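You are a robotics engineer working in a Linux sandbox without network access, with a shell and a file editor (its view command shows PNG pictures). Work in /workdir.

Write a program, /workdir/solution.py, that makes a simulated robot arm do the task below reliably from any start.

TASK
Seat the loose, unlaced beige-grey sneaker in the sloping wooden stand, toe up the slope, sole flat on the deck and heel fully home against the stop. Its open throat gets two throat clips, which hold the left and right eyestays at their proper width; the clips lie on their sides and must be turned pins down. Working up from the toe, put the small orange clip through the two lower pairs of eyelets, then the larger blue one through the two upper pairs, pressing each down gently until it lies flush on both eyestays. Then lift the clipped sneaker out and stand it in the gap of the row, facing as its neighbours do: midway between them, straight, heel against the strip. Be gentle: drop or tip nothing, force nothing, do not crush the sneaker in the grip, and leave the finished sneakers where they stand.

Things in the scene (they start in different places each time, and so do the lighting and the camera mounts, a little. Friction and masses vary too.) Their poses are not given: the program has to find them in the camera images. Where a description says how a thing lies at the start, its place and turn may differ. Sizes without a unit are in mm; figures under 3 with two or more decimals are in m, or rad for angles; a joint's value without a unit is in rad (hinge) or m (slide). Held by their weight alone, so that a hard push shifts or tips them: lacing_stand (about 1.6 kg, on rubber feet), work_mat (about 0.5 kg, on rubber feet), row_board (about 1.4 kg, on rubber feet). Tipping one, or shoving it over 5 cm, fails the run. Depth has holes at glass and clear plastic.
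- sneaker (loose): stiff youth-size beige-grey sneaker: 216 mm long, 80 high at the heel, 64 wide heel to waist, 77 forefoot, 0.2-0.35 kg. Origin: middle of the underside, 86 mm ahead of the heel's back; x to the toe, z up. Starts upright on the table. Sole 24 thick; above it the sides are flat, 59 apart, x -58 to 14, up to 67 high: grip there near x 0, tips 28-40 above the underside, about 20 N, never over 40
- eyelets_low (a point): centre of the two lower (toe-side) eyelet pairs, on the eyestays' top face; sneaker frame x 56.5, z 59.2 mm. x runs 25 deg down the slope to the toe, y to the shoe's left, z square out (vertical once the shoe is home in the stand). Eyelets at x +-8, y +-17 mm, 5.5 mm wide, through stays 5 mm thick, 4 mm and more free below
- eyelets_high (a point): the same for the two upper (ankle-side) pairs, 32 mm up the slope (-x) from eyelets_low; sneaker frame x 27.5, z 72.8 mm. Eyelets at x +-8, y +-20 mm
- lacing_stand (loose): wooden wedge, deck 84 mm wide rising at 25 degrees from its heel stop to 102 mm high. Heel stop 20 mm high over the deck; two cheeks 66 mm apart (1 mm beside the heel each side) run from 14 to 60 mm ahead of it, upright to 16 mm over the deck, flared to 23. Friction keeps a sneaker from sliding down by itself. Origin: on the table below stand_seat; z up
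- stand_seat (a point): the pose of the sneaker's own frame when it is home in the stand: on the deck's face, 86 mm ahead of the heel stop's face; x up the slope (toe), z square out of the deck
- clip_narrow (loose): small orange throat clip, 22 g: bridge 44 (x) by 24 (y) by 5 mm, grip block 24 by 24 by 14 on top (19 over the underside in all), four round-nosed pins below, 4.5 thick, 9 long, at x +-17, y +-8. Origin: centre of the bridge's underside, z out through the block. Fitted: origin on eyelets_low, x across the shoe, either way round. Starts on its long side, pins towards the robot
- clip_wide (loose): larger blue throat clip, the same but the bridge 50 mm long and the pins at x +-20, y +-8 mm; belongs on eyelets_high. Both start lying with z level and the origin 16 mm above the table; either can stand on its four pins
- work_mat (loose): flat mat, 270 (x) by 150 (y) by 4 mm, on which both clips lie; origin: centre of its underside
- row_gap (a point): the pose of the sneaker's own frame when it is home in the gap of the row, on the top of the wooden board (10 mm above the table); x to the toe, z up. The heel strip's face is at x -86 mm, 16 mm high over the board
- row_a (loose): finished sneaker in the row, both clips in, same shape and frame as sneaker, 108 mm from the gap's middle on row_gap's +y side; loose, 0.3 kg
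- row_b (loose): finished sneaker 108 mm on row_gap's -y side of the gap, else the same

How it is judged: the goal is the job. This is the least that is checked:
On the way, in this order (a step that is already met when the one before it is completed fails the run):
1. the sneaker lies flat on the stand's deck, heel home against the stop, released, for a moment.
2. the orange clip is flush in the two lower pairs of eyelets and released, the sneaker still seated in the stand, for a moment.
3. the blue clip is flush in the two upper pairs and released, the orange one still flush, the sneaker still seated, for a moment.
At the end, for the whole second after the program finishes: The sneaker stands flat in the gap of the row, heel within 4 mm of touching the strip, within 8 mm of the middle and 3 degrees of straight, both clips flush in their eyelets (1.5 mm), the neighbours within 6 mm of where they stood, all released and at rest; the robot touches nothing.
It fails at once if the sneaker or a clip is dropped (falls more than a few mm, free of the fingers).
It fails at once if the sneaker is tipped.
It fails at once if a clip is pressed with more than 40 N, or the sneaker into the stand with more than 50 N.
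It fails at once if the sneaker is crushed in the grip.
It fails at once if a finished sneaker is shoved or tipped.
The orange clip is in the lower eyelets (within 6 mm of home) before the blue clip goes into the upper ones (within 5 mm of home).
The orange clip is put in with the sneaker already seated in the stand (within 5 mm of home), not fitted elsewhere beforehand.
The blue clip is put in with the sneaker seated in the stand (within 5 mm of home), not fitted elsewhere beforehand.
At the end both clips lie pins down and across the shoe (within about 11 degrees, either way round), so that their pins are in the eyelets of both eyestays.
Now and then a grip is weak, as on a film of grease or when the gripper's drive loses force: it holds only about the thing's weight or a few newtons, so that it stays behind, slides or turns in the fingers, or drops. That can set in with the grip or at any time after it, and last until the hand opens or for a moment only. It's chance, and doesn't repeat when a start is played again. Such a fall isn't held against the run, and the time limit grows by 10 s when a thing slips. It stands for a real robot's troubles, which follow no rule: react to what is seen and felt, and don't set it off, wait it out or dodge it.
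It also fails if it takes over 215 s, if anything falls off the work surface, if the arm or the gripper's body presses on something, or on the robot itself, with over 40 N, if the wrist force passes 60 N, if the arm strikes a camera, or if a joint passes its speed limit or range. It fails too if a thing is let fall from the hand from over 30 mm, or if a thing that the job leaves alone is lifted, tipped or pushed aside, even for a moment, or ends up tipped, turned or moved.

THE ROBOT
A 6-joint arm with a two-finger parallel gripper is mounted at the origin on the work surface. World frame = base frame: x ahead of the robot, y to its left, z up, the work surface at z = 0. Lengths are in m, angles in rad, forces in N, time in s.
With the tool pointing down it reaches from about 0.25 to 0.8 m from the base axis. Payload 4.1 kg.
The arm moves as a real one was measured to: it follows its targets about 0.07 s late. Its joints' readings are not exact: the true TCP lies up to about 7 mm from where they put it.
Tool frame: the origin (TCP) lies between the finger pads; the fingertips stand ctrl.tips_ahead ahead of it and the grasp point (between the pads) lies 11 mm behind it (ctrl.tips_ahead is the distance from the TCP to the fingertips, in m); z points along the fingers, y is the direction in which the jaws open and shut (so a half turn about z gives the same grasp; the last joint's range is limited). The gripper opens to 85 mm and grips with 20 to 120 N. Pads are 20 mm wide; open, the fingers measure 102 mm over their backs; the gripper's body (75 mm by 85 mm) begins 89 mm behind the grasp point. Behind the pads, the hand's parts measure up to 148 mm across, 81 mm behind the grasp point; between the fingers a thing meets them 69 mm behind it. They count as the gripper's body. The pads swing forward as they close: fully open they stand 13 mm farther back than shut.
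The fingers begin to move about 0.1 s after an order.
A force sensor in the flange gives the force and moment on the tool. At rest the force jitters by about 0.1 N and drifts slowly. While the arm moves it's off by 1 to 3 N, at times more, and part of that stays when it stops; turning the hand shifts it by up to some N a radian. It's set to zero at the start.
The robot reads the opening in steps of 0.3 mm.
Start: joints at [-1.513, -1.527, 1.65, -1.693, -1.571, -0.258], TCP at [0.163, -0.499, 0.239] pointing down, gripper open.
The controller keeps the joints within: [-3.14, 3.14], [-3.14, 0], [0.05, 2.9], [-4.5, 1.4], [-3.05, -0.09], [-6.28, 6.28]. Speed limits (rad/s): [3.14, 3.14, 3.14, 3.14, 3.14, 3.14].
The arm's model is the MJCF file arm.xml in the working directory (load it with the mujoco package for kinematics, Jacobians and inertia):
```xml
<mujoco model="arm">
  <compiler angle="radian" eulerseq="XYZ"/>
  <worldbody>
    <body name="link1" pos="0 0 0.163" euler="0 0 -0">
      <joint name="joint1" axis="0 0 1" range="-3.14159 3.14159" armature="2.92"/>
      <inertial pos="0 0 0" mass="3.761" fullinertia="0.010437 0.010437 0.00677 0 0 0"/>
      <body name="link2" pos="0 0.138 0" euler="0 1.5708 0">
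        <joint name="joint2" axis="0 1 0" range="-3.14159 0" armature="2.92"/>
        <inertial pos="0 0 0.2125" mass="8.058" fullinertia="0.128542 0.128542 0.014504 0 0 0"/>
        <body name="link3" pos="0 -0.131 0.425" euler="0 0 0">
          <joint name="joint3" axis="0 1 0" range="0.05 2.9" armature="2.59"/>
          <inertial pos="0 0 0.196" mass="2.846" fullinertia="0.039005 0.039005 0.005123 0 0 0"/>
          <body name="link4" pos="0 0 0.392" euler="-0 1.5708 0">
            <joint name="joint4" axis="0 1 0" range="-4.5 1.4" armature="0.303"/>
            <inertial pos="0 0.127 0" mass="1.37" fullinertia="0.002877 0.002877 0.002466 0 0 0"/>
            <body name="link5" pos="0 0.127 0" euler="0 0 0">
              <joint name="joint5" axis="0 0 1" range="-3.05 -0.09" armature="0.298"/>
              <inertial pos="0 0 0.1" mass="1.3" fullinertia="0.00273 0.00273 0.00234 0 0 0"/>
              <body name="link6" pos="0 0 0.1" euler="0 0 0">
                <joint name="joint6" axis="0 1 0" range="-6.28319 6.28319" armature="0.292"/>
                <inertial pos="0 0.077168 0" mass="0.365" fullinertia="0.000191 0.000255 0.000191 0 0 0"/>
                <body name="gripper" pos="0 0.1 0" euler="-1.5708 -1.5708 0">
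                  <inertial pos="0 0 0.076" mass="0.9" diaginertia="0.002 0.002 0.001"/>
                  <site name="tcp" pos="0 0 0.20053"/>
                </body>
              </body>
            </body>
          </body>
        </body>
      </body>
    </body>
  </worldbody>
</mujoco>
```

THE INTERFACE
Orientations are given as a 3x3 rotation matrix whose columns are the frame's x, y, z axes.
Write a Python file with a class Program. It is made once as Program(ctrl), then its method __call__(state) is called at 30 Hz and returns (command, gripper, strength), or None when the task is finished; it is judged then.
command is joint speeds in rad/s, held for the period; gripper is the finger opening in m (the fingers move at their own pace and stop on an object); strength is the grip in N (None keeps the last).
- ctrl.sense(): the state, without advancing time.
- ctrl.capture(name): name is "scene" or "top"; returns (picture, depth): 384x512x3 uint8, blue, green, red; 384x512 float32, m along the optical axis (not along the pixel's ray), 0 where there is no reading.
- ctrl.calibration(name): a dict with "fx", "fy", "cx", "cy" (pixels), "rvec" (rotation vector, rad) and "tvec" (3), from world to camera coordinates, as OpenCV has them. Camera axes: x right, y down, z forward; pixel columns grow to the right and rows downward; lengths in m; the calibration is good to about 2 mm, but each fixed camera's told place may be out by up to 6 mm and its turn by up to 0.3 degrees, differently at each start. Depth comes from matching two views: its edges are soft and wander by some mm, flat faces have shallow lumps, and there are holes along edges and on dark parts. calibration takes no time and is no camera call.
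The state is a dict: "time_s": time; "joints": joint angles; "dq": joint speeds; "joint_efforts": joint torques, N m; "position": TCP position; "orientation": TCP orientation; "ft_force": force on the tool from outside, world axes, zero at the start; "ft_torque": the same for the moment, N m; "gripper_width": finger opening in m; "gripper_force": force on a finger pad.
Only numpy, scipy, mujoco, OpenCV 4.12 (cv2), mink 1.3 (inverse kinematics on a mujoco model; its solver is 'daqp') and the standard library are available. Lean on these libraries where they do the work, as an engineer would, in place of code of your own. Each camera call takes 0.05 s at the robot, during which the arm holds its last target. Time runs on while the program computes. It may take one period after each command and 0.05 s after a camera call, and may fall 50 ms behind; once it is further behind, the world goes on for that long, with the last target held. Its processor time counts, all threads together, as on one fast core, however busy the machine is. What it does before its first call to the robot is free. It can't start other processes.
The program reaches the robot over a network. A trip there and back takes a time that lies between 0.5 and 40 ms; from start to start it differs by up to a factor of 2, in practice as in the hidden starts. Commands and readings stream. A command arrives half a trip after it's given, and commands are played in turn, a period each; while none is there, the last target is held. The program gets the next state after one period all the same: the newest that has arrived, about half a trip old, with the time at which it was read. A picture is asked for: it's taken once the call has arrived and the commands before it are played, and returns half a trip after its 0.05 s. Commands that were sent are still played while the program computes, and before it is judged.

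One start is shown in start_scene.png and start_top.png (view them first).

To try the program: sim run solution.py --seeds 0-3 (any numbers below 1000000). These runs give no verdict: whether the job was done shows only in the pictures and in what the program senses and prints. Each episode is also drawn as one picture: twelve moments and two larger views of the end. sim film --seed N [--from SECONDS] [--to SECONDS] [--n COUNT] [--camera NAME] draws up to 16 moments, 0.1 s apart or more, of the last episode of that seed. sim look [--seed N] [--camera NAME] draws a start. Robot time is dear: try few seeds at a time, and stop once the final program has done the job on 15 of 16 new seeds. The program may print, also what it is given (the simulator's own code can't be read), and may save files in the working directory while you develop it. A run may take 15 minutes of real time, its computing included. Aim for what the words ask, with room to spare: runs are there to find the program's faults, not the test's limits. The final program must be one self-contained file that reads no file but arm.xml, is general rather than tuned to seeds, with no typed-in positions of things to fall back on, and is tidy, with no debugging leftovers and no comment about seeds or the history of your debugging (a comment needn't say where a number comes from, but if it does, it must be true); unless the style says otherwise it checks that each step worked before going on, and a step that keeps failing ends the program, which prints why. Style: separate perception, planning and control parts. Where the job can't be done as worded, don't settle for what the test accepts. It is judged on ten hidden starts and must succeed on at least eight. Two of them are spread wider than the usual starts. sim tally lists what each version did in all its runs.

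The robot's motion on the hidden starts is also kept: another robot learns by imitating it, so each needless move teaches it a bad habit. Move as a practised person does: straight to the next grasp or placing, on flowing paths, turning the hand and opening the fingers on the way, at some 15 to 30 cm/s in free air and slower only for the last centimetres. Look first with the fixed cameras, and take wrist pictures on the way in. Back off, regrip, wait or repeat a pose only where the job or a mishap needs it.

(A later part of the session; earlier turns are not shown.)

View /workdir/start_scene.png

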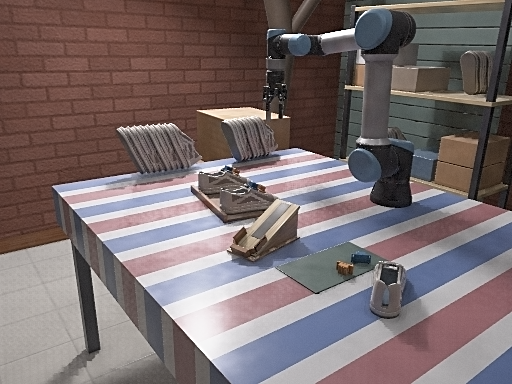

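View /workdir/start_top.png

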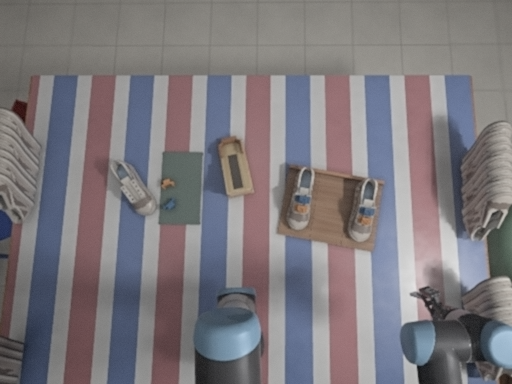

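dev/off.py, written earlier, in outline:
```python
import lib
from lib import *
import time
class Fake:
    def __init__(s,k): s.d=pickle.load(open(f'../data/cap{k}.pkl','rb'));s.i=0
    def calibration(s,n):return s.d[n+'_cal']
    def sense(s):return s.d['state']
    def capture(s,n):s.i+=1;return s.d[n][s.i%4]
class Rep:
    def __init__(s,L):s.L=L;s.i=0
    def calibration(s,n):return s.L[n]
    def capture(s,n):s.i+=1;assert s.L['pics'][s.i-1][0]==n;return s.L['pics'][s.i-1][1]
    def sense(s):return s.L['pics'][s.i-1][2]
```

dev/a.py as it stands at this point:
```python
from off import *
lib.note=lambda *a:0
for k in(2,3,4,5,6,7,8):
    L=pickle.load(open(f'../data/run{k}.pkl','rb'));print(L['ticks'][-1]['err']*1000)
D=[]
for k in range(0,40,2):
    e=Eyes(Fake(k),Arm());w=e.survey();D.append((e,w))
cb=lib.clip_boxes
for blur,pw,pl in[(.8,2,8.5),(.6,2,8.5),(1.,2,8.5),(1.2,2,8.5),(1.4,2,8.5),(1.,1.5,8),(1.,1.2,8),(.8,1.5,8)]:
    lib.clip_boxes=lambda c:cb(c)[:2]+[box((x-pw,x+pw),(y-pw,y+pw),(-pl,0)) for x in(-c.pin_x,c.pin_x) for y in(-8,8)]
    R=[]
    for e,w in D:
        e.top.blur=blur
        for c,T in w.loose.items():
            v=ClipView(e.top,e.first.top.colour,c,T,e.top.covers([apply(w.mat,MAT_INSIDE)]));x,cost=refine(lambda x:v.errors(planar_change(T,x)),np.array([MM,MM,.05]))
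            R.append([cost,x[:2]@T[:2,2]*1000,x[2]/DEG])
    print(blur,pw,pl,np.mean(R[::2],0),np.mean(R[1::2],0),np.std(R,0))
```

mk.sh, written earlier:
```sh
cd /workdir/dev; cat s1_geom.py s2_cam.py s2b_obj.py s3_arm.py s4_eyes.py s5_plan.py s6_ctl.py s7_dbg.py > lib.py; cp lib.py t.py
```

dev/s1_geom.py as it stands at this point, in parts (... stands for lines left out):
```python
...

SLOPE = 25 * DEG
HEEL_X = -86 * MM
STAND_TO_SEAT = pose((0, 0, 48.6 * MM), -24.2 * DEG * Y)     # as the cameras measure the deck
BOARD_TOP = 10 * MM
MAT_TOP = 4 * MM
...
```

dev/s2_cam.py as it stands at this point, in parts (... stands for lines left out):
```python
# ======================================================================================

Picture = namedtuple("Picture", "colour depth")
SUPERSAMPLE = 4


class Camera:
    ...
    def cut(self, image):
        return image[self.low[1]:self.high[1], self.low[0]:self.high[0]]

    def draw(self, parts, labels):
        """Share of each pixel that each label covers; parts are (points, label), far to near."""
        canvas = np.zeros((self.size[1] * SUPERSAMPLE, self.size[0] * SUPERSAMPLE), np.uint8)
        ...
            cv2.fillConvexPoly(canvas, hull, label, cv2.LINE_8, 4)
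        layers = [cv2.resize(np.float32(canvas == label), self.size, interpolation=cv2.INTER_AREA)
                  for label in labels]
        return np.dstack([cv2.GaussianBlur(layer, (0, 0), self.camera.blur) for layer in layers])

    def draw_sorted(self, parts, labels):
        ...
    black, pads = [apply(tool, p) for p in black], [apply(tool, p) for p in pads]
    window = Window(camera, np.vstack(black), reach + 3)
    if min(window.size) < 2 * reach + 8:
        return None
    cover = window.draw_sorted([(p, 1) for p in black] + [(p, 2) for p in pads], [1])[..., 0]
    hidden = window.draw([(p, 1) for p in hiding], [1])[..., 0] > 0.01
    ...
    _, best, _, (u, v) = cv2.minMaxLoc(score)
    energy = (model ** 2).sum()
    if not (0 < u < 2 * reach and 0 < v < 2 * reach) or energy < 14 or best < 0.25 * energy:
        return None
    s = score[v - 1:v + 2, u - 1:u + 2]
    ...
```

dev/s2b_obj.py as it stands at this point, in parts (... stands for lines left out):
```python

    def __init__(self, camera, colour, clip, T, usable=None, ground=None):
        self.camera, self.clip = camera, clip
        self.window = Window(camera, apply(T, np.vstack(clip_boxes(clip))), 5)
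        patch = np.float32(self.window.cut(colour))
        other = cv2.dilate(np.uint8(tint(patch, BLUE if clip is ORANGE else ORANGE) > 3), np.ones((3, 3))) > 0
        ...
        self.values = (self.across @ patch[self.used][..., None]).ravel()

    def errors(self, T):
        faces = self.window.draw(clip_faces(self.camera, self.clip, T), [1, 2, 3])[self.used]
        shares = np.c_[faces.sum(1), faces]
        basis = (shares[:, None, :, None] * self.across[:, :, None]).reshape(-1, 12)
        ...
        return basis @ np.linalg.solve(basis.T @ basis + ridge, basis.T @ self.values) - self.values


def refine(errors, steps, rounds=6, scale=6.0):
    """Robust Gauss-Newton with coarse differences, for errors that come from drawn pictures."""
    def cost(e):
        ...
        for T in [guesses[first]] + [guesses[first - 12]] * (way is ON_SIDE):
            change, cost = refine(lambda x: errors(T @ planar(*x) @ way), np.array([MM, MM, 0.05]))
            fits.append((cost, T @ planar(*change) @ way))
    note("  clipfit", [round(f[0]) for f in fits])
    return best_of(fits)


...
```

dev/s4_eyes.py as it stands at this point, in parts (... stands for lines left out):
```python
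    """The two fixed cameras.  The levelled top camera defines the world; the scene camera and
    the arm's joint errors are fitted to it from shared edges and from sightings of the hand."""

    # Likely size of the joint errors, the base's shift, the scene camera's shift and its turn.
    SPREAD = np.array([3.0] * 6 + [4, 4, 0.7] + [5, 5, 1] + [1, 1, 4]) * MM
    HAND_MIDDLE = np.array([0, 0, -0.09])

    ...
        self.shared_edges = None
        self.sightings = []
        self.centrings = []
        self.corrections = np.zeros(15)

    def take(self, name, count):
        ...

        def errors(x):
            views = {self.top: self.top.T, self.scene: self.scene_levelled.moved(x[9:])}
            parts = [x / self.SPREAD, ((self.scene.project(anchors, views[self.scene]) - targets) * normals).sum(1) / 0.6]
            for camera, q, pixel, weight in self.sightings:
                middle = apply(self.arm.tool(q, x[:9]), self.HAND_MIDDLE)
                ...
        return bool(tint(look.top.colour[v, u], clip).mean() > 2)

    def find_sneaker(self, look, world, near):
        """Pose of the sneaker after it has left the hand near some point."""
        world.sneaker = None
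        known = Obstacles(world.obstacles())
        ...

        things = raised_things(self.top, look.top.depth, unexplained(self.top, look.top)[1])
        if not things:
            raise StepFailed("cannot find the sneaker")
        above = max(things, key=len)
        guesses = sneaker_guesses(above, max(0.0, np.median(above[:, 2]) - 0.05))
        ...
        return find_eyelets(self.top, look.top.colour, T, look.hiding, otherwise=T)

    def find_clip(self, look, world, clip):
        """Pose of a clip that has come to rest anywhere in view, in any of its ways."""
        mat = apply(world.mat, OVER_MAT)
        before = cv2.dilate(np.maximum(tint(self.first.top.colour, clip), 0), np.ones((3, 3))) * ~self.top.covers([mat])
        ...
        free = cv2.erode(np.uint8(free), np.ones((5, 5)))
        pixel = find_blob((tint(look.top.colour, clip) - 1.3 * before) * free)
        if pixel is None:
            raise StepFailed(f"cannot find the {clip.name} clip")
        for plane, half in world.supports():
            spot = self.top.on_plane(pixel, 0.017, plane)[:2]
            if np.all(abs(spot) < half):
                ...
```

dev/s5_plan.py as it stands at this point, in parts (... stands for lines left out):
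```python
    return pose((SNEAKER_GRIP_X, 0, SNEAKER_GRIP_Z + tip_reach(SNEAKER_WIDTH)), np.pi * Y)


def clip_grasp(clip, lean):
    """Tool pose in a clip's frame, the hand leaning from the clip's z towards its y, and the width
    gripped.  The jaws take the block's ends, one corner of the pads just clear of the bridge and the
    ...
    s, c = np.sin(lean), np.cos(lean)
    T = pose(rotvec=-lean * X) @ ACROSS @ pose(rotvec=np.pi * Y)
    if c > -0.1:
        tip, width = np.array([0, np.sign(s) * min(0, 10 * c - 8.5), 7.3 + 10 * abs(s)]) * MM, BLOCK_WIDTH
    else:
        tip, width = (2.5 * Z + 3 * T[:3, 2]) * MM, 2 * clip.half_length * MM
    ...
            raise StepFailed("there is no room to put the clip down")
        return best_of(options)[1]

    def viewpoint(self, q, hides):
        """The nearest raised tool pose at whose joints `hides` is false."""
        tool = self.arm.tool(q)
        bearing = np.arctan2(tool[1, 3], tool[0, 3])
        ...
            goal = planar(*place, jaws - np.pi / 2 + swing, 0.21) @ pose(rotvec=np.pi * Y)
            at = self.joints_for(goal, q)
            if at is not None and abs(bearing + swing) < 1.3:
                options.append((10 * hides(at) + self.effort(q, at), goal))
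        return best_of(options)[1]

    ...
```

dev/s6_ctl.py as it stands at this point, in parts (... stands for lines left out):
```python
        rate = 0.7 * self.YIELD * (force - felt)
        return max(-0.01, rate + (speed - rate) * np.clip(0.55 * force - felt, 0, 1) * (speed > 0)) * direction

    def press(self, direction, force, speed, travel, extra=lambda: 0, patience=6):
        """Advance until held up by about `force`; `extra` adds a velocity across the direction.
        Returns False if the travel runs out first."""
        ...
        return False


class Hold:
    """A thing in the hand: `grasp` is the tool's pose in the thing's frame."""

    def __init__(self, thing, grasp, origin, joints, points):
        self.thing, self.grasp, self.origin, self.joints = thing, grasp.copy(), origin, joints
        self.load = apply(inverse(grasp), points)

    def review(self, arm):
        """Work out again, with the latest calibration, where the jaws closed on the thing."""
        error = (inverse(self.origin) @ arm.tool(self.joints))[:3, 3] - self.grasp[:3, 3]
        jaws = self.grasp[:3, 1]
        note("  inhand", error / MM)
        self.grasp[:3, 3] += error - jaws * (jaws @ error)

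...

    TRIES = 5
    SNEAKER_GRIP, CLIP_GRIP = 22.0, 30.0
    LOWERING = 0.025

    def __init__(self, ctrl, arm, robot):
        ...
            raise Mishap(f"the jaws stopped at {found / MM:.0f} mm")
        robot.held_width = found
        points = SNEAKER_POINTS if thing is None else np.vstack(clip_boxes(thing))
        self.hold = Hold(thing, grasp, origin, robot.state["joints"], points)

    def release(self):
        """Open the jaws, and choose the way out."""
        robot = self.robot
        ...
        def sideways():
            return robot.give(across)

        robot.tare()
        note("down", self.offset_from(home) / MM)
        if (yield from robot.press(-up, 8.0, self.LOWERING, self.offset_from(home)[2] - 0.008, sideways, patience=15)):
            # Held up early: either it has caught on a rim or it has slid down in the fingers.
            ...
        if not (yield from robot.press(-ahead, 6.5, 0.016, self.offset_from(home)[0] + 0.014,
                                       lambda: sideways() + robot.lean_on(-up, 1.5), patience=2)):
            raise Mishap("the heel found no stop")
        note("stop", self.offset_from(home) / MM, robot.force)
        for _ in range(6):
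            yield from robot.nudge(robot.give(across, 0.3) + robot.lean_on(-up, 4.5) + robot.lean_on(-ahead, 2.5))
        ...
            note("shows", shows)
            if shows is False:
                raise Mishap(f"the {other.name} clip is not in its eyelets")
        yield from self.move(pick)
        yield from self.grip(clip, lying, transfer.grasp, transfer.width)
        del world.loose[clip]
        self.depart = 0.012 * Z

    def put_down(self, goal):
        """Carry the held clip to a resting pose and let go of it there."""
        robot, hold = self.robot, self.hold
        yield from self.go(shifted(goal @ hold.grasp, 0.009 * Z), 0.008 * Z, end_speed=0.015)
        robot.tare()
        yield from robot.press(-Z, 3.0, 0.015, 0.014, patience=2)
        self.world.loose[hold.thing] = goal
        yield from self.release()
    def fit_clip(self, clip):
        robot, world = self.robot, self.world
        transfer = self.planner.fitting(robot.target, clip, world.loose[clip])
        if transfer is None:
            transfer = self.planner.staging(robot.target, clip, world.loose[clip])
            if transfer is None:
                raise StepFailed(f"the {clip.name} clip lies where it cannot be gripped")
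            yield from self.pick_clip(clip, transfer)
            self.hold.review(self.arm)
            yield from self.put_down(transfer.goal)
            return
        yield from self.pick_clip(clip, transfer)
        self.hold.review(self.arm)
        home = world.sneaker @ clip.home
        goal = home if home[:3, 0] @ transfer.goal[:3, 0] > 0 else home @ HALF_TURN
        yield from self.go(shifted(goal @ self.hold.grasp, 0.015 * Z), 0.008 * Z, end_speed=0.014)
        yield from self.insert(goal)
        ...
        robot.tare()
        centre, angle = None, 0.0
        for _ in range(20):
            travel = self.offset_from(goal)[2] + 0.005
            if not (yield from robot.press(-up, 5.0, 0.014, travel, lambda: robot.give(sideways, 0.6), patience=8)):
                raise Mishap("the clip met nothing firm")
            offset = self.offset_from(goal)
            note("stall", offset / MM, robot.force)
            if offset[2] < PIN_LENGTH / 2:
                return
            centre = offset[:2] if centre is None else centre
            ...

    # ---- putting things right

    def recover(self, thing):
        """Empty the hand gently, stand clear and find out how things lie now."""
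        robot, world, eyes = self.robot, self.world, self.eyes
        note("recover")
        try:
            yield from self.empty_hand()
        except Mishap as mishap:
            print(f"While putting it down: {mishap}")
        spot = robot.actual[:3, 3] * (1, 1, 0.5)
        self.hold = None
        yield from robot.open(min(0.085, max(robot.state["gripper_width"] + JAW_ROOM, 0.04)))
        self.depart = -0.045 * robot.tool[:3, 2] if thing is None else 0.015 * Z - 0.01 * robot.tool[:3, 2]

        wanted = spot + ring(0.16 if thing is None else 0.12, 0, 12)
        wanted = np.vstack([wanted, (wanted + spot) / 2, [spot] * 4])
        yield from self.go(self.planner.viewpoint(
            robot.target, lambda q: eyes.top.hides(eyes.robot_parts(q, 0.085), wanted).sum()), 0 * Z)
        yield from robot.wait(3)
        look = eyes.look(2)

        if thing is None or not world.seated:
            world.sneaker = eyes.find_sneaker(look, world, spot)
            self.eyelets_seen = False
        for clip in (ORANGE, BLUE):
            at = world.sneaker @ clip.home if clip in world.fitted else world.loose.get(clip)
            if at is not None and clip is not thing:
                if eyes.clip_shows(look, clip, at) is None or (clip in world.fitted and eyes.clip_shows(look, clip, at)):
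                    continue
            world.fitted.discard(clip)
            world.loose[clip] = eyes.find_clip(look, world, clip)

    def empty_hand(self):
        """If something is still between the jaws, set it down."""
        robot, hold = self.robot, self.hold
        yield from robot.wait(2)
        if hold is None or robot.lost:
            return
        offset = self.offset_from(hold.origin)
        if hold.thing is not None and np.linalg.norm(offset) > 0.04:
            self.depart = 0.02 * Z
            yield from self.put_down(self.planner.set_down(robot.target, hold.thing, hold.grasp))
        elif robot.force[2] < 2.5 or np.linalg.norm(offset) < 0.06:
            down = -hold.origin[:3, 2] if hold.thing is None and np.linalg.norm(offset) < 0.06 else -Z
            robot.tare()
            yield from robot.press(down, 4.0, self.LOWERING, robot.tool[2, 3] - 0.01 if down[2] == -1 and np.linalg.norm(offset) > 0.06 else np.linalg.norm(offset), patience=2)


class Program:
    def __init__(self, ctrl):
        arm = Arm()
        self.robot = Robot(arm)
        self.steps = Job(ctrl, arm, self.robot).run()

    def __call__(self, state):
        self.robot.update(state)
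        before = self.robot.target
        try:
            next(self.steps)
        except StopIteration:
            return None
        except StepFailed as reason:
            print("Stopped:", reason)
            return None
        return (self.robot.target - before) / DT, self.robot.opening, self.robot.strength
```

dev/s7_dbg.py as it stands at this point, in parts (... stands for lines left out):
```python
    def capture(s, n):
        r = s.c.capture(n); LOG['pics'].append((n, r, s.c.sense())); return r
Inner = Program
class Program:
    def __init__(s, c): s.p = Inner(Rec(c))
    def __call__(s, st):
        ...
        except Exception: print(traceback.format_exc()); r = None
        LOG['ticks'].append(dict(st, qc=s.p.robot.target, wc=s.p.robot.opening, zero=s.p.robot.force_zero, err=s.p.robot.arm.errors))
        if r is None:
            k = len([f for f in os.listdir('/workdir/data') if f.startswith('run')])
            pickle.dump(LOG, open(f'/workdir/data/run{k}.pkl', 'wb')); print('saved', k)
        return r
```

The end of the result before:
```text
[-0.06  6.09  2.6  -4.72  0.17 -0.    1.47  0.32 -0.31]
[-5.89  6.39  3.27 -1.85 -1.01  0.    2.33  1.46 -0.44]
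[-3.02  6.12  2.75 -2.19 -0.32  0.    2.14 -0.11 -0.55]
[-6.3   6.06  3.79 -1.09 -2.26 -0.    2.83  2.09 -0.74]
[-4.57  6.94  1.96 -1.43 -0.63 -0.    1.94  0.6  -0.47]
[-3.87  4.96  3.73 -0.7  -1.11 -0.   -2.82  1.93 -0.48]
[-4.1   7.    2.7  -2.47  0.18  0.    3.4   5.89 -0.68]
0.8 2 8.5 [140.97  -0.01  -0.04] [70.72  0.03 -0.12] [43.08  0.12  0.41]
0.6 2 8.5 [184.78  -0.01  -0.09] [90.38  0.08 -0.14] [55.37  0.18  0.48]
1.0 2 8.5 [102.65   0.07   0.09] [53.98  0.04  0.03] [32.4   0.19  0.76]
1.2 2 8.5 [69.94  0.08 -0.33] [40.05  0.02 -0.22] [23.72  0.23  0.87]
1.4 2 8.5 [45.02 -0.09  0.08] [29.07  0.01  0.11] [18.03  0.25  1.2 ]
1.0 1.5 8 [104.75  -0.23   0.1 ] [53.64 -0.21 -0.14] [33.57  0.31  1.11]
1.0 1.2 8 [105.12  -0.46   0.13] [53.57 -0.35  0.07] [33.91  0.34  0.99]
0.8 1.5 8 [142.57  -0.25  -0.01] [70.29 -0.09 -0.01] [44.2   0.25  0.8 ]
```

```bash
cd /workdir/dev; cat > a.py <<'E'
from off import *
lib.note=lambda *a:0
D=[]
for k in range(0,40,2):
    e=Eyes(Fake(k),Arm());w=e.survey();D.append((e,w))
for nm in('top','scene'):
  o=[]
  for e,w in D:
    im=getattr(e.first,nm).colour;Yc=cv2.cvtColor(im/255,cv2.COLOR_BGR2YCrCb)*255;c=getattr(e,nm)
    a=fit_edges(c,np.dstack([Yc[...,0]]*3),w.mat,MAT_EDGES,(2,2));b=fit_edges(c,Yc*(0,6,6),w.mat,MAT_EDGES,(2,2))
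    if a is not None and b is not None:o.append(c.project(b[:3,3])-c.project(a[:3,3]))
  print(nm,len(o),np.median(o,0),np.std(o,0))
for nm,bl in(('top',(1.2,1.5,1.8,2.1,2.5)),('scene',(.5,.8,1.1,1.4,1.8))):
  for blur in bl:
    R=[]
    for e,w in D:
        cam=getattr(e,nm);cam.blur=blur
        for c,T in w.loose.items():
            v=ClipView(cam,getattr(e.first,nm).colour,c,T,cam.covers([apply(w.mat,MAT_INSIDE)]));x,cost=refine(lambda x:v.errors(planar_change(T,x)),np.array([MM,MM,.05]))
            R.append([cost,x[:2]@T[:2,2]*1000,x[2]/DEG,x[0]*1000,x[1]*1000])
    print(nm,blur,np.median(R[::2],0),np.median(R[1::2],0),np.std(R,0))
e,w=D[3];T=w.loose[ORANGE];u=e.top.project(T[:3,3]).astype(int);im=e.ctrl.d['top'][0][0][u[1]-14:u[1]+45,u[0]-20:u[0]+30];Yc=cv2.cvtColor(im,cv2.COLOR_BGR2YCrCb)
cv2.imwrite('/tmp/a.png',np.hstack([cv2.resize(cv2.normalize(Yc[...,i],None,0,255,cv2.NORM_MINMAX),None,fx=9,fy=9,interpolation=0) for i in range(3)]))
E
python a.py
```

View /tmp/a.png

```text
top 8 [ 0.23 -0.06] [0.34 0.17]
scene 19 [-0.84 -0.56] [0.48 0.22]
top 1.2 [62.63  0.    0.    0.    0.  ] [34.34  0.    0.    0.    0.  ] [23.72  0.23  0.87  0.26  0.24]
top 1.5 [32.69 -0.1  -0.2  -0.13  0.  ] [18.14  0.    0.    0.   -0.04] [16.28  0.33  1.42  0.3   0.29]
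top 1.8 [15.3  -0.65 -0.8  -0.63 -0.11] [ 9.92  0.    0.   -0.23 -0.27] [13.73  0.49  1.86  0.42  0.38]
top 2.1 [22.45 -1.32 -1.4  -1.23 -0.72] [ 8.46 -0.01  0.21 -0.5  -0.87] [13.68  0.98  2.02  0.61  0.48]
top 2.5 [59.7  -1.74 -2.19 -1.89 -1.27] [17.45 -0.32 -0.14 -1.09 -1.86] [22.47  1.86  2.47  0.94  0.69]
scene 0.5 [242.09  -0.67   0.22  -0.65   0.21] [153.51   0.55   0.56  -0.69  -0.62] [93.41  2.02  4.34  1.72  1.26]
scene 0.8 [172.92  -1.2    0.08  -0.81   0.2 ] [123.27   0.85   0.72  -0.56  -0.41] [64.82  2.1   4.94  1.84  1.49]
scene 1.1 [124.68  -1.19   0.62  -0.75   0.39] [102.2    1.     0.63  -0.53  -0.15] [46.54  2.08  4.61  1.87  1.44]
scene 1.4 [92.84 -0.76 -1.03 -0.33  0.66] [84.62  0.89  0.52 -0.4  -0.05] [34.67  2.06  4.82  1.93  1.35]
scene 1.8 [75.6  -0.21 -0.56  0.06  1.05] [71.66  0.84  0.62 -0.24  0.1 ] [31.46  2.74  6.02  2.59  1.99]
```

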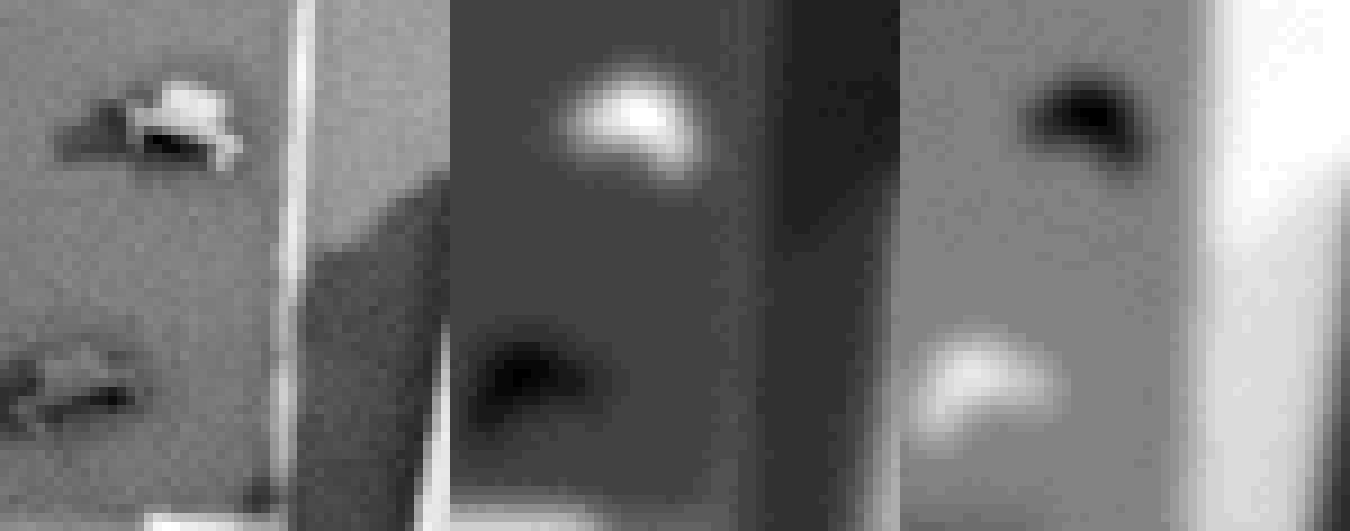

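```bash
cd /workdir/dev; python - <<'E'
def sub(f,*pairs):
    s=open(f).read()
    for a,b in pairs:
        assert a in s,(f,a)
        s=s.replace(a,b)
    open(f,'w').write(s)
sub('s1_geom.py',('pose((0, 0, 48.6 * MM), -24.2 * DEG * Y)     # as the cameras measure the deck','pose((0, 0, 49.3 * MM), -24.6 * DEG * Y)     # as measured by sight and touch'))
sub('s2_cam.py',('SUPERSAMPLE = 4','SUPERSAMPLE = 4\nHUE_BLUR = 1.85     # pixels; the cameras resolve hue less well than brightness'),
 ('def draw(self, parts, labels):','def draw(self, parts, labels, blur=None):'),('(0, 0), self.camera.blur)','(0, 0), blur or self.camera.blur)'))
sub('s2b_obj.py',('[1, 2, 3])[self.used]','[1, 2, 3], HUE_BLUR)[self.used]'),('clip_boxes(clip))), 5)','clip_boxes(clip))), 6)'),
 ('def refine(errors, steps, rounds=6, scale=6.0)','def refine(errors, steps, rounds=8, scale=4.0)'),
 ('''    note("  clipfit", [round(f[0]) for f in fits])\n''','''    note("  clipfit", [round(f[0]) for f in fits])\n'''))
sub('s4_eyes.py',('parts = [x / self.SPREAD, ((self.scene.project(anchors, views[self.scene]) - targets) * normals).sum(1) / 0.6]',
 'parts = [(x - self.USUAL) / self.SPREAD,\n                     ((self.scene.project(anchors, views[self.scene]) - targets) * normals).sum(1) / 0.6]'),
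 ("    # Likely size of the joint errors, the base's shift, the scene camera's shift and its turn.\n","    # The joint errors, the base's shift, the scene camera's shift and its turn: their usual\n    # values, as measured on this arm, and how far from these they are likely to be.\n    USUAL = np.array([-3.0, 5.5, 2.8, -1.8] + [0] * 11) * MM\n"),
 ('self.corrections = np.zeros(15)','self.corrections = self.USUAL'),
 ('''            raise StepFailed(f"cannot find the {clip.name} clip")
        for plane''','''            return None
        for plane'''),('in any of its ways."""','in any of its ways; or None."""'),
 ('''            raise StepFailed("cannot find the sneaker")''','            return None'),('left the hand near some point."""','left the hand near some point, or None if it does not show."""'))
sub('s5_plan.py',('7.3 + 10 * abs(s)','PAD_ABOVE_BRIDGE + 5 + 10 * abs(s)'),('def clip_grasp(','PAD_ABOVE_BRIDGE = 1.8      # mm\n\n\ndef clip_grasp('),
  ('''    def viewpoint(self, q, hides):
        """The nearest raised tool pose at whose joints `hides` is false."""''','''    def viewpoint(self, q, hides):
        """A near, raised tool pose at whose joints the count `hides` is low."""'''),('10 * hides(at)','hides(at)'))
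s=open('s6_ctl.py').read()
a=s.index("    def press(");b=s.index("class Hold:")
s=s[:a]+'''    def press(self, direction, force, expected, spare, extra=lambda: 0, speed=0.03, patience=3):
        """Advance until held up by about `force`, slowing down where contact is `expected`;
        `extra` adds a velocity across the direction.  Returns False after `spare` beyond that."""
        end = self.actual[:3, 3] @ direction + expected
        lefts = deque(maxlen=15)
        for _ in range(450):
            left = end - self.tool[:3, 3] @ direction
            if left < -spare:
                break
            lefts.append(left)
            if -self.force @ direction < 0.7 * force:
                lefts.clear()
            ticks = patience if left < 0.005 else lefts.maxlen
            if len(lefts) >= ticks and lefts[-ticks] - left < 0.03 * MM * ticks:
                return True
            yield from self.nudge(self.lean_on(direction, force, np.clip(5 * left, 0.009, speed)) + extra())
        return False


'''+s[b:]
a=s.index("        robot.tare()\n        note(\"down\"");b=s.index("        note(\"stop\"")
s=s[:a]+'''        def lower():
            if not (yield from robot.press(-up, 7.0, self.offset_from(home)[2], 0.008, sideways)):
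                raise Mishap("the sneaker slides in the fingers")

        robot.tare()
        self.hold.landed = True
        note("down", self.offset_from(home) / MM)
        yield from lower()
        if self.offset_from(home)[2] > 0.007:
            # Held up early: either it has caught on a rim or it has slid down in the fingers.
            note("early", self.offset_from(home) / MM, robot.force)
            yield from self.move(shifted(robot.actual, 0.004 * up))
            yield from self.move(shifted(robot.tool, (clear - self.offset_from(home)[0]) * ahead))
            yield from lower()
        note("deck", self.offset_from(home) / MM, robot.force)
        if not (yield from robot.press(-ahead, 6.5, self.offset_from(home)[0], 0.012,
                                       lambda: sideways() + robot.lean_on(-up, 1.5), speed=0.02)):
            raise Mishap("the heel found no stop")
'''+s[b:]
s=s.replace('''        self.load = apply(inverse(grasp), points)
''','''        self.load = apply(inverse(grasp), points)
        self.landed = False
''').replace("LOWERING = 0.025","LOWERING = 0.03")
s=s.replace('''        yield from self.move(pick)
        yield from self.grip(clip''','''        if lying[2, 3] > 0.06 and lying[2, 2] > 0.9:
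            lying = yield from self.feel_bridge(lying, transfer.grasp)
            if np.linalg.norm((inverse(world.sneaker @ clip.home) @ lying)[:3, 3]) < 0.004:
                del world.loose[clip]
                world.fitted.add(clip)
                self.depart = 0.02 * Z
                return
        yield from self.move(lying @ transfer.grasp)
        yield from self.grip(clip''')
s=s.replace('''    def put_down(self''','''    def feel_bridge(self, standing, grasp):
        """True pose of a clip on the eyestays, whose pins may or may not have sunk in: press its
        bridge with the open fingers."""
        robot = self.robot
        robot.opening = 0.033
        yield from self.move(shifted(standing @ grasp, 0.006 * Z), end_speed=0.015)
        robot.tare()
        if not (yield from robot.press(-Z, 4.0, 0.008, PIN_LENGTH + 0.004, patience=6)):
            raise Mishap("the fingers found no clip")
        drop = robot.actual[2, 3] + PAD_ABOVE_BRIDGE * MM - (standing @ grasp)[2, 3]
        note("felt", drop / MM)
        return shifted(standing, drop * Z)

    def put_down(self''')
s=s.replace("yield from robot.press(-Z, 3.0, 0.015, 0.014, patience=2)","hold.landed = True\n        yield from robot.press(-Z, 3.0, 0.009, 0.008, speed=0.015)")
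s=s.replace('''        if transfer is None:
            transfer = self.planner.staging(robot.target, clip, world.loose[clip])
            if transfer is None:
                raise StepFailed(f"the {clip.name} clip lies where it cannot be gripped")
            yield from self.pick_clip(clip, transfer)
            self.hold.review(self.arm)
            yield from self.put_down(transfer.goal)
            return
        yield from self.pick_clip(clip, transfer)
        self.hold.review(self.arm)
''','''        direct = transfer is not None
        transfer = transfer or self.planner.staging(robot.target, clip, world.loose[clip])
        if transfer is None:
            raise StepFailed(f"the {clip.name} clip lies where it cannot be gripped")
        yield from self.pick_clip(clip, transfer)
        if clip in world.fitted:
            return
        if not direct:
            yield from self.put_down(transfer.goal)
            return
''')
s=s.replace('''            travel = self.offset_from(goal)[2] + 0.005
            if not (yield from robot.press(-up, 5.0, 0.014, travel, lambda: robot.give(sideways, 0.6), patience=8)):''','''            if not (yield from robot.press(-up, 5.0, self.offset_from(goal)[2], 0.006,
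                                           lambda: robot.give(sideways, 0.6), speed=0.014, patience=8)):''')
s=s.replace("offset[2] < PIN_LENGTH / 2:","offset[2] < 0.55 * PIN_LENGTH:")
a=s.index("    def recover(");b=s.index("class Program:")
s=s[:a]+'''    def recover(self, thing):
        """Empty the hand gently, stand clear and find out how things lie now."""
        robot = self.robot
        note("recover")
        try:
            yield from self.empty_hand()
        except Mishap as mishap:
            print(f"While putting it down: {mishap}")
        spot = robot.actual[:3, 3] * (1, 1, 0.5)
        yield from robot.open(0.085 if thing is None else max(robot.opening, self.jaw_opening(thing)))
        self.hold = None
        back = -robot.tool[:3, 2]
        self.depart = 0.06 * back if thing is None else 0.015 * Z + 0.01 * back

        places = spot + np.vstack([ring(radius, 0, 16) for radius in (0.03, 0.08, 0.14, 0.22, 0.3)])
        interest = np.repeat([1.0, 0.6, 0.3, 0.03, 0.01], 16) * within_reach(places)

        def hidden(q):
            return self.eyes.top.hides(self.eyes.robot_parts(q, 0.085), places)

        for _ in range(3):
            yield from self.go(self.planner.viewpoint(robot.target, lambda q: hidden(q) @ interest), 0 * Z)
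            yield from robot.wait(3)
            if self.take_stock(thing, spot):
                return
            interest = hidden(robot.target) * within_reach(places) * 1.0
        raise StepFailed("cannot find everything again")

    def jaw_opening(self, clip):
        width = self.robot.state["gripper_width"]
        return (2 * clip.half_length * MM if width > 0.036 else BLOCK_WIDTH) + JAW_ROOM

    def empty_hand(self):
        """Set down what is still between the jaws, unless it already stands on something."""
        robot, hold = self.robot, self.hold
        yield from robot.wait(2)
        if hold is None or hold.landed or robot.lost:
            return
        up = hold.origin[:3, 2] if hold.thing is None else Z
        if np.linalg.norm(self.offset_from(hold.origin)) > 0.06:
            self.depart = 0.02 * Z
            if hold.thing is not None:
                yield from self.put_down(self.planner.set_down(robot.target, hold.thing, hold.grasp))
                return
            yield from self.go(shifted(hold.origin @ hold.grasp, 0.045 * up), 0.005 * up)
            yield from robot.wait(3)
        way = (hold.origin @ hold.grasp)[:3, 3] - robot.actual[:3, 3]
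        robot.tare()
        yield from robot.press(way / np.linalg.norm(way), 5.0, np.linalg.norm(way), 0.0, speed=0.04)

    def take_stock(self, thing, spot):
        """Find again whatever a mishap may have moved.  Returns whether all of it showed."""
        world, eyes = self.world, self.eyes
        look = eyes.look(2)
        if thing is None or not world.seated:
            world.sneaker = eyes.find_sneaker(look, world, spot)
            self.eyelets_seen = False
            if world.sneaker is None:
                return False
        for clip in (ORANGE, BLUE):
            at = world.sneaker @ clip.home if clip in world.fitted else world.loose.get(clip)
            if at is not None and (clip is not thing or clip in world.fitted):
                shows = eyes.clip_shows(look, clip, at)
                if shows is None or (shows and clip in world.fitted):
                    continue
            world.fitted.discard(clip)
            world.loose.pop(clip, None)
            found = eyes.find_clip(look, world, clip)
            if found is None:
                return False
            world.loose[clip] = found
        return True


'''+s[b:]
s=s.replace('''        self.hold = Hold(thing, grasp, origin, robot.state["joints"], points)
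''','''        self.hold = Hold(thing, grasp, origin, robot.state["joints"], points)
        self.hold.review(self.arm)
''').replace('''note("  inhand", error / MM)''','''note("  inhand", error / MM) if abs(error).max() > 0.001 else 0''')
open('s6_ctl.py','w').write(s)
E
cat > s7_dbg.py <<'E'


import pickle, traceback
np.set_printoptions(precision=1, suppress=True, linewidth=200)
LOG = dict(ticks=[], pics=[], notes=[], t=0)
FAULT = None
def note(*a):
    a = [round(x, 1) if isinstance(x, float) else x for x in a]
    LOG['notes'].append((LOG['t'], a)); print('%.2f' % LOG['t'], *a)
class Rec:
    def __init__(s, c): s.c = c; s.tips_ahead = c.tips_ahead
    def sense(s): return s.c.sense()
    def calibration(s, n): LOG[n] = s.c.calibration(n); return LOG[n]
    def capture(s, n):
        r = s.c.capture(n); LOG['pics'].append((n, r, s.c.sense())); return r
_run = Job.run
def run_and_measure(self):
    yield from _run(self)
    note('DONE')
    w, e = self.world, self.eyes
    pts = apply(w.gap, box((-90, 20, 130), (-140, 0, 140), (50,)))
    self.depart = 0.02 * Z
    yield from self.go(self.planner.viewpoint(self.robot.target, lambda q: e.top.hides(e.robot_parts(q, .085), pts).sum()), 0 * Z)
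    yield from self.robot.wait(3)
    look = e.look(2)
    o = [inverse(w.gap) @ e.align_by_clips(look.top, T, [np.eye(4)]) for T in (w.row[0], w.gap, w.row[1])]
    note('END', *[np.r_[(apply(T, .042 * X) - .042 * X)[:2] / MM, heading(T) / DEG] for T in o])
    LOG['gap'] = w.gap
Job.run = run_and_measure
Inner = Program
class Program:
    def __init__(s, c): s.p = Inner(Rec(c)); s.n = 0; s.held = None; s.k = 0
    def __call__(s, st):
        LOG['t'] = st['time_s']
        try: r = s.p(st)
        except Exception: print(traceback.format_exc()); r = None
        LOG['ticks'].append(dict(st, qc=s.p.robot.target, wc=s.p.robot.opening, zero=s.p.robot.force_zero, err=s.p.robot.arm.errors))
        h = s.p.robot.held_width
        if h is not None and s.held is None: s.n += 1; s.k = 0
        s.held = h; s.k += 1
        for n, k0, dur, dw in FAULT or ():
            if r is not None and h is not None and n == s.n and k0 <= s.k < k0 + dur:
                if s.k == k0: note('INJECT', n, k0)
                r = (r[0], h + dw, r[2])
        if r is None:
            k = len([f for f in os.listdir('/workdir/data') if f.startswith('run')])
            pickle.dump(LOG, open(f'/workdir/data/run{k}.pkl', 'wb')); print('saved', k)
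        return r
E
sh mk.sh; python off.py | awk '{print}' | cut -c1-200 | head -40; cd ..; sim run dev/t.py --seeds 1,4,17,37
```

```text
0 0.23 0.05 4.4 2.5 [(40, 'heel'), (35, 'heel')] [([25, 331],), ([14, 169],)]
1 0.31 0.05 4.6 2.9 [(55, 'heel'), (45, 'heel')] [([64, 391],), ([169, 387],)]
2 0.23 0.05 4.5 2.3 [(55, 'heel'), (45, 'toe')] [([23, 396],), ([16, 211],)]
3 0.25 0.04 4.8 3.0 [(50, 'heel'), (45, 'heel')] [([56, 414],), ([21, 156],)]
4 0.29 0.05 4.4 2.5 [(60, 'heel'), (50, 'heel')] [([46, 220],), ([28, 235],)]
5 0.21 0.04 4.6 2.4 [(55, 'heel'), (50, 'heel')] [([65, 400],), ([19, 190],)]
6 0.24 0.05 4.5 2.2 [(50, 'heel'), (50, 'heel')] [([20, 339],), ([10, 204],)]
7 0.23 0.05 4.5 2.7 [(40, 'heel'), (45, 'toe')] [([24, 320],), ([45, 168],)]
8 0.24 0.05 4.7 2.7 [(40, 'heel'), (35, 'heel')] [([20, 364],), ([18, 222],)]
9 0.24 0.27 4.4 2.6 [(45, 'heel'), ('stage', 90, [-5.0, 0.0, -5.0, -0.0, 44.0, 0.0]), (45, 'heel')] [([35, 381],), ([18, 213],)]
10 0.24 0.04 4.4 2.8 [(50, 'heel'), (50, 'heel')] [([39, 410],), ([30, 171],)]
11 0.25 0.04 4.6 2.5 [(50, 'heel'), (45, 'toe')] [([18, 327],), ([21, 141],)]
12 0.22 0.05 4.6 2.7 [(45, 'toe'), (45, 'toe')] [([65, 464],), ([73, 216],)]
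13 0.30 0.05 4.4 2.5 [(50, 'heel'), (35, 'heel')] [([31, 323],), ([59, 231],)]
14 0.29 0.04 4.6 2.8 [(55, 'heel'), (50, 'heel')] [([64, 419],), ([103, 297],)]
15 0.22 0.05 4.7 2.5 [(55, 'heel'), (40, 'heel')] [([17, 362],), ([32, 120],)]
16 0.24 0.05 4.5 2.8 [(40, 'heel'), (45, 'toe')] [([26, 445],), ([89, 183],)]
17 0.25 0.05 4.5 2.5 [(30, 'heel'), (45, 'toe')] [([55, 413],), ([32, 194],)]
18 0.32 0.05 4.3 2.4 [(60, 'toe'), (45, 'toe')] [([66, 295],), ([86, 233],)]
19 0.24 0.05 4.7 2.8 [(45, 'heel'), (45, 'toe')] [([28, 324],), ([35, 183],)]
20 0.25 0.05 4.4 2.7 [(55, 'heel'), (45, 'toe')] [([16, 328],), ([20, 142],)]
21 0.26 0.05 4.5 2.6 [(40, 'heel'), (40, 'heel')] [([23, 392],), ([19, 185],)]
22 0.22 0.05 4.5 2.7 [(40, 'heel'), (45, 'toe')] [([83, 434],), ([15, 115],)]
23 0.22 0.05 4.7 2.5 [(55, 'heel'), (45, 'heel')] [([14, 310],), ([18, 173],)]
24 0.29 0.04 4.4 2.4 [(45, 'heel'), (45, 'toe')] [([25, 387],), ([23, 159],)]
25 0.26 0.04 4.3 2.9 [(50, 'heel'), (55, 'heel')] [([45, 407],), ([23, 181],)]
26 0.21 0.20 4.4 2.3 [(40, 'heel'), ('stage', 90, [-3.0, 0.0, -6.0, -0.0, 29.0, 0.0]), (45, 'toe')] [([31, 381],), ([23, 119],)]
27 0.29 0.05 4.7 2.9 [(45, 'heel'), (40, 'heel')] [([12, 313],), ([17, 135],)]
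28 0.21 0.05 4.4 2.8 [(40, 'heel'), (40, 'heel')] [([95, 523],), ([28, 223],)]
29 0.24 0.05 4.5 2.8 [(40, 'heel'), (40, 'heel')] [([33, 358],), ([30, 184],)]
30 0.32 0.05 4.6 3.2 [(45, 'heel'), (40, 'heel')] [([19, 312],), ([13, 72],)]
31 0.22 0.05 4.5 3.0 [(60, 'heel'), (55, 'heel')] [([90, 382],), ([30, 257],)]
32 0.24 0.05 4.4 2.6 [(40, 'heel'), (45, 'toe')] [([30, 406],), ([49, 171],)]
33 0.22 0.27 4.4 2.3 [(45, 'heel'), ('stage', 90, [-5.0, 0.0, -5.0, 0.0, 44.0, 0.0]), (45, 'toe')] [([34, 408],), ([30, 197],)]
34 0.30 0.04 4.4 2.5 [(45, 'heel'), (35, 'heel')] [([19, 245],), ([14, 111],)]
35 0.31 0.05 4.6 2.7 [(45, 'heel'), (45, 'heel')] [([61, 442],), ([25, 131],)]
36 0.21 0.05 4.4 2.5 [(50, 'heel'), (45, 'heel')] [([54, 336],), ([21, 192],)]
37 0.28 0.32 4.4 2.1 [(60, 'toe'), ('stage', 90, [7.0, 0.0, -2.0, -0.0, -70.0, -0.0]), (45, 'toe')] [([46, 238],), ([17, 144],)]
38 0.21 0.05 4.4 2.6 [(45, 'heel'), (45, 'toe')] [([83, 390],), ([9, 141],)]
39 0.20 0.05 4.4 2.6 [(55, 'heel'), (50, 'heel')] [([90, 427],), ([24, 231],)]
seed 1: ran (36.45 s, 0.53 s of it while the program computed)
  peaks (forces smoothed over 0.04 s; joint_speed as a share of its limit): {'wrist_N': 9.18, 'joint_speed': 0.54}
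  printed:
    0.00   clipfit [58, 391]
    0.00   clipfit [209, 452]
    5.43 width 57.9 26.0
    8.40   calib [-2.7  2.3  0.6] tss
    8.40   inhand [-2.  -2.7  0.6]
    8.40 held [ 2.1 -1.1 -1. ] [-0.4  0.  -0.9]
    8.83 down [ 7.8  0.1 25.1]
    9.87 deck [7.2 0.3 1.3] [0.5 2.4 8.3]
    10.23 stop [2.6 0.1 1.6] [-5.5 -0.3  9.1]
    10.43 release [2.8 0.2 1.7] [-2.  -0.9  4.2]
    10.70 seated [ 1.9  0.1 -0.9] [ 0.1 -0.   0.2] [1.1 1.  0.7 0.6 0.7]
    10.70 plan 55 [-0.6 -0.1 -0.8] [-0.8 -0.2 -0.6]
    13.26   calib [-0.9 -0.8 -1.2] tssts
    13.26 seated [ 1.9 -0.1 -0.8] [ 0.  -0.   0.1] [0.9 0.8 0.7 0.8 0.6 0.6 0.6 0.6]
    14.26 width 21.8 30.9
    18.36 stall [-0.  -1.4  0.4] [-1.  -0.1  4.9]
    18.56 plan 45 [ 0.4 -0.6 -0.7] [-0.7 -0.2 -0.7]
    20.86   calib [-0.2  0.1  0. ] tsststs
    20.86 shows True
    21.86 width 21.4 31.4
    25.36 stall [ 0.1 -0.2  1.7] [-0.5  0.1  4.8]
    27.29 width 57.9 24.9
    29.59 down [ 9.2 -0.4 25.4]
    30.79 deck [ 8.9  0.  -0.5] [-1.8  2.3 11.8]
    32.06 stop [-4.6 -0.4 -0.3] [-6.5 -0.1  1.7]
    32.26 release [-4.5 -0.3 -0.4] [-4.3  0.4  3.8]
    32.26 yaw [-0.  -0.1 -0. ]
    33.36 DONE
    34.86 END [   1.1 -108.4   -0.4] [ 0.8  2.7 -6. ] [ -1.2 108.   -1.4]
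    saved 9
seed 4: ran (61.79 s, 1.52 s of it while the program computed)
  peaks (forces smoothed over 0.04 s; joint_speed as a share of its limit): {'wrist_N': 16.59, 'joint_speed': 0.55}
  printed:
    0.00   clipfit [26, 398]
    0.00   clipfit [19, 214]
    5.39 width 57.9 26.9
    7.72   calib [-0.4 -0.1  0.3] s
    7.72 held [ 0.4 -1.1 -0.2] [-0.1 -0.  -0.1]
    8.17 down [ 8.  -0.2 24.9]
    9.20 deck [ 8.  -0.5  0.8] [1.  0.3 8. ]
    9.77 stop [ 1.1 -0.5  1.3] [-4.1  0.6  6.6]
    9.97 release [ 1.2 -0.5  1.3] [-1.6 -0.1  4.2]
    10.23 seated [ 0.9 -0.9 -0.4] [-0.2  0.  -0.5] [0.4 0.6 0.7 1.  0.4 0.4 0.8 0.6]
    10.23 plan 55 [-0.6 -0.  -0.8] [-0.8  0.1 -0.6]
    12.34   calib [-0.2 -0.2 -0.2] st
    13.34 width 21.4 30.8
    17.24 stall [ 0.  -0.6  1.6] [-0.6  0.4  5.1]
    17.44 plan 45 [ 0.4 -0.6 -0.7] [-0.7  0.1 -0.7]
    19.63   calib [-0.2 -0.  -0.2] stts
    19.63 shows True
    20.63 width 21.4 31.5
    23.97 stall [0.  0.1 1.8] [-0.1  0.1  5.1]
    25.93 width 57.9 25.3
    While standing the sneaker in the row: the grip gave way
    26.33 recover
    33.57   sneaker 3.2 [548.5  45.   58.6] [ 23.3  -8.3 168.3] [ 0.3 -0.1  1. ]
    33.57   clipfit [4215, 4394, 4233, 4092]
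    33.57   found blue [543.7  46.8 155.2] [ 0.2  0.  -1. ] [ -0.   -0.4 -28. ]
    36.77 width 58.6 23.1
    36.77   path 0 0.0
    37.84   calib [ 0.  -0.   0.1] sttss
    38.27 down [ 8.  -0.4 25. ]
    39.14 early [ 7.7  0.5 13.3] [ 2.7 -1.2  6.6]
    40.91 deck [49.8  1.  13. ] [ 2.5 -1.5  6.5]
    43.67 stop [ 1.5  1.2 13.7] [-4.8  0.5  7.2]
    43.88 release [ 1.6  1.2 13.7] [-1.9 -0.1  4.1]
    While seating the sneaker: the sneaker came to rest where it was not expected
    43.88 recover
    46.54   sneaker 2.8 [544.5  42.8  53.5] [ 29.7  -7.7 167.5] [ 0.3 -0.1  0.9]
    46.54   clipfit [4321, 4353, 4031, 4520]
    46.54   found blue [543.4  43.  135.7] [-0.  0.  1.] [ -1.    0.5 203.7]
    46.54 plan 0 [ 0. -0. -1.] [ 0. -0. -1.]
    48.59   calib [-0.2  0.1 -0.2] sttsss
    48.59 shows None
    50.79 felt -8.6
    52.52 width 57.9 25.5
    54.89 down [ 9.3 -0.2 25.2]
    56.12 deck [ 8.9 -0.  -0.8] [0.9 1.1 6.8]
    56.99 stop [-0.8 -0.1 -0.7] [-7.2  1.1  4. ]
    57.19 release [-0.7  0.  -0.7] [-3.6 -0.   3.2]
    57.19 yaw [-0.  -0.1 -0. ]
    58.29 DONE
    60.19 END [  -0.  -109.    -2.1] [-0.4 -1.1 -1.4] [ -4.2 105.9   4.9]
    saved 12
seed 17: ran (36.03 s, 0.73 s of it while the program computed)
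  peaks (forces smoothed over 0.04 s; joint_speed as a share of its limit): {'wrist_N': 6.77, 'joint_speed': 0.55}
  printed:
    0.00   clipfit [85, 264]
    0.00   clipfit [87, 244]
    5.32 width 57.9 26.1
    7.78   calib [-2.8  2.5 -0. ] tts
    7.78   inhand [ 1.2 -3.7  0.1]
    7.78 held [ 1.4 -0.2 -0.6] [-0.1 -0.  -0.3]
    8.22 down [ 8.   0.3 24.9]
    9.22 deck [7.9 0.9 1.3] [1.5 1.  6.6]
    9.75 stop [1.2 0.9 1.7] [-4.9  0.1  6.7]
    9.95 release [1.3 1.  1.7] [-2.5 -0.3  4.2]
    10.22 seated [ 0.3  0.6 -0.2] [ 0.4 -0.   0.9] [1.  0.7 0.9 0.8 0.4 0.5 0.7 0.8]
    10.22 plan 60 [-0.5 -0.1 -0.9] [ 0.9  0.1 -0.5]
    12.43   calib [ 0.1  0.  -0.2] ttsts
    13.43 width 21.4 30.7
    17.03 stall [-0.1 -1.2  2.5] [1.2 0.1 4.8]
    17.23 plan 45 [ 0.2 -0.7 -0.7] [ 0.7  0.1 -0.7]
    19.50   calib [-0.2  0.2 -0.2] ttststs
    19.50 shows True
    20.47 width 21.4 31.4
    23.60 stall [-0.1 -1.2  1. ] [-0.4  0.1  4.6]
    26.13 width 57.9 25.3
    29.17 down [ 9.3 -0.2 25. ]
    30.30 deck [ 9.  -0.1 -0.2] [-0.4  1.3  7.4]
    31.40 stop [-3.  -0.1 -0. ] [-5.8  1.3  2.4]
    31.60 release [-2.9 -0.  -0.1] [-3.7  0.5  3.1]
    31.60 yaw [-0.  -0.1 -0. ]
    32.70 DONE
    34.43 END [   0.  -109.3    2. ] [-3.5 -0.5  0.2] [ -0.2 106.2   4.9]
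    saved 10
seed 37: ran (42.18 s, 0.92 s of it while the program computed)
  peaks (forces smoothed over 0.04 s; joint_speed as a share of its limit): {'wrist_N': 10.22, 'joint_speed': 0.55}
  printed:
    0.00   clipfit [48, 237]
    0.00   clipfit [18, 141]
    5.34 width 58.2 26.5
    7.51   calib [ 4.8 -0.6  0.6] ts
    7.51   inhand [-3.5  2.9  0.7]
    7.94 down [ 8.  -0.  25.8]
    9.07 deck [ 8.  -1.1  1.1] [2.  1.1 7.4]
    9.41 stop [ 3.8 -1.2  1.3] [-7.7  0.3 10.4]
    9.61 release [ 4.  -1.2  1.4] [-2.4  0.   3.8]
    9.88 seated [ 0.1 -0.6 -0. ] [-0.3  0.  -0.7] [0.6 0.6 0.6 0.2 1.1]
    9.88 plan 60 [-0.5 -0.2 -0.9] [ 0.9  0.  -0.5]
    11.88   calib [-0.8 -0.4 -0.5] tsts
    11.88 seated [ 0.4 -0.9 -0.2] [0.1 0.  0.2] [1.  0.6 0.7 1.1]
    12.88 width 21.4 30.7
    17.38 stall [ 0.  -2.1  0.6] [-0.5  0.6  4.7]
    17.57 plan 90 [ 0.  0. -1.] [ 0. -0. -1.]
    19.93   calib [-0.2  0.1 -0. ] tstss
    19.93 shows True
    20.89 width 22.1 31.1
    23.23 plan 45 [ 0.7 -0.  -0.7] [ 0.7  0.  -0.7]
    24.82   calib [-0.7 -0.4  0. ] tstssts
    24.82 shows True
    25.82 width 21.4 31.7
    29.52 stall [-0.   0.2  2. ] [-0.1  0.2  3.7]
    32.06 width 58.2 25.2
    35.06 down [ 9.3 -0.3 25. ]
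    36.26 deck [ 8.9  0.1 -0.8] [-1.6  2.6 10.8]
    37.73 stop [-6.2 -0.4 -0.5] [-6.7  1.4  3.6]
    37.92 release [-6.  -0.3 -0.6] [-3.9  0.8  3.4]
    37.92 yaw [-0.  -0.1 -0. ]
    39.02 DONE
    40.59 END [   0.  -109.5    2.4] [-7.5 -0.3  0.4] [  1.9 107.9   3.7]
    saved 11
seed 1 drawn, picture: /workdir/pics/film_58_1.png
seed 4 drawn, picture: /workdir/pics/film_58_4.png
seed 17 drawn, picture: /workdir/pics/film_58_17.png
seed 37 drawn, picture: /workdir/pics/film_58_37.png
4 run
```

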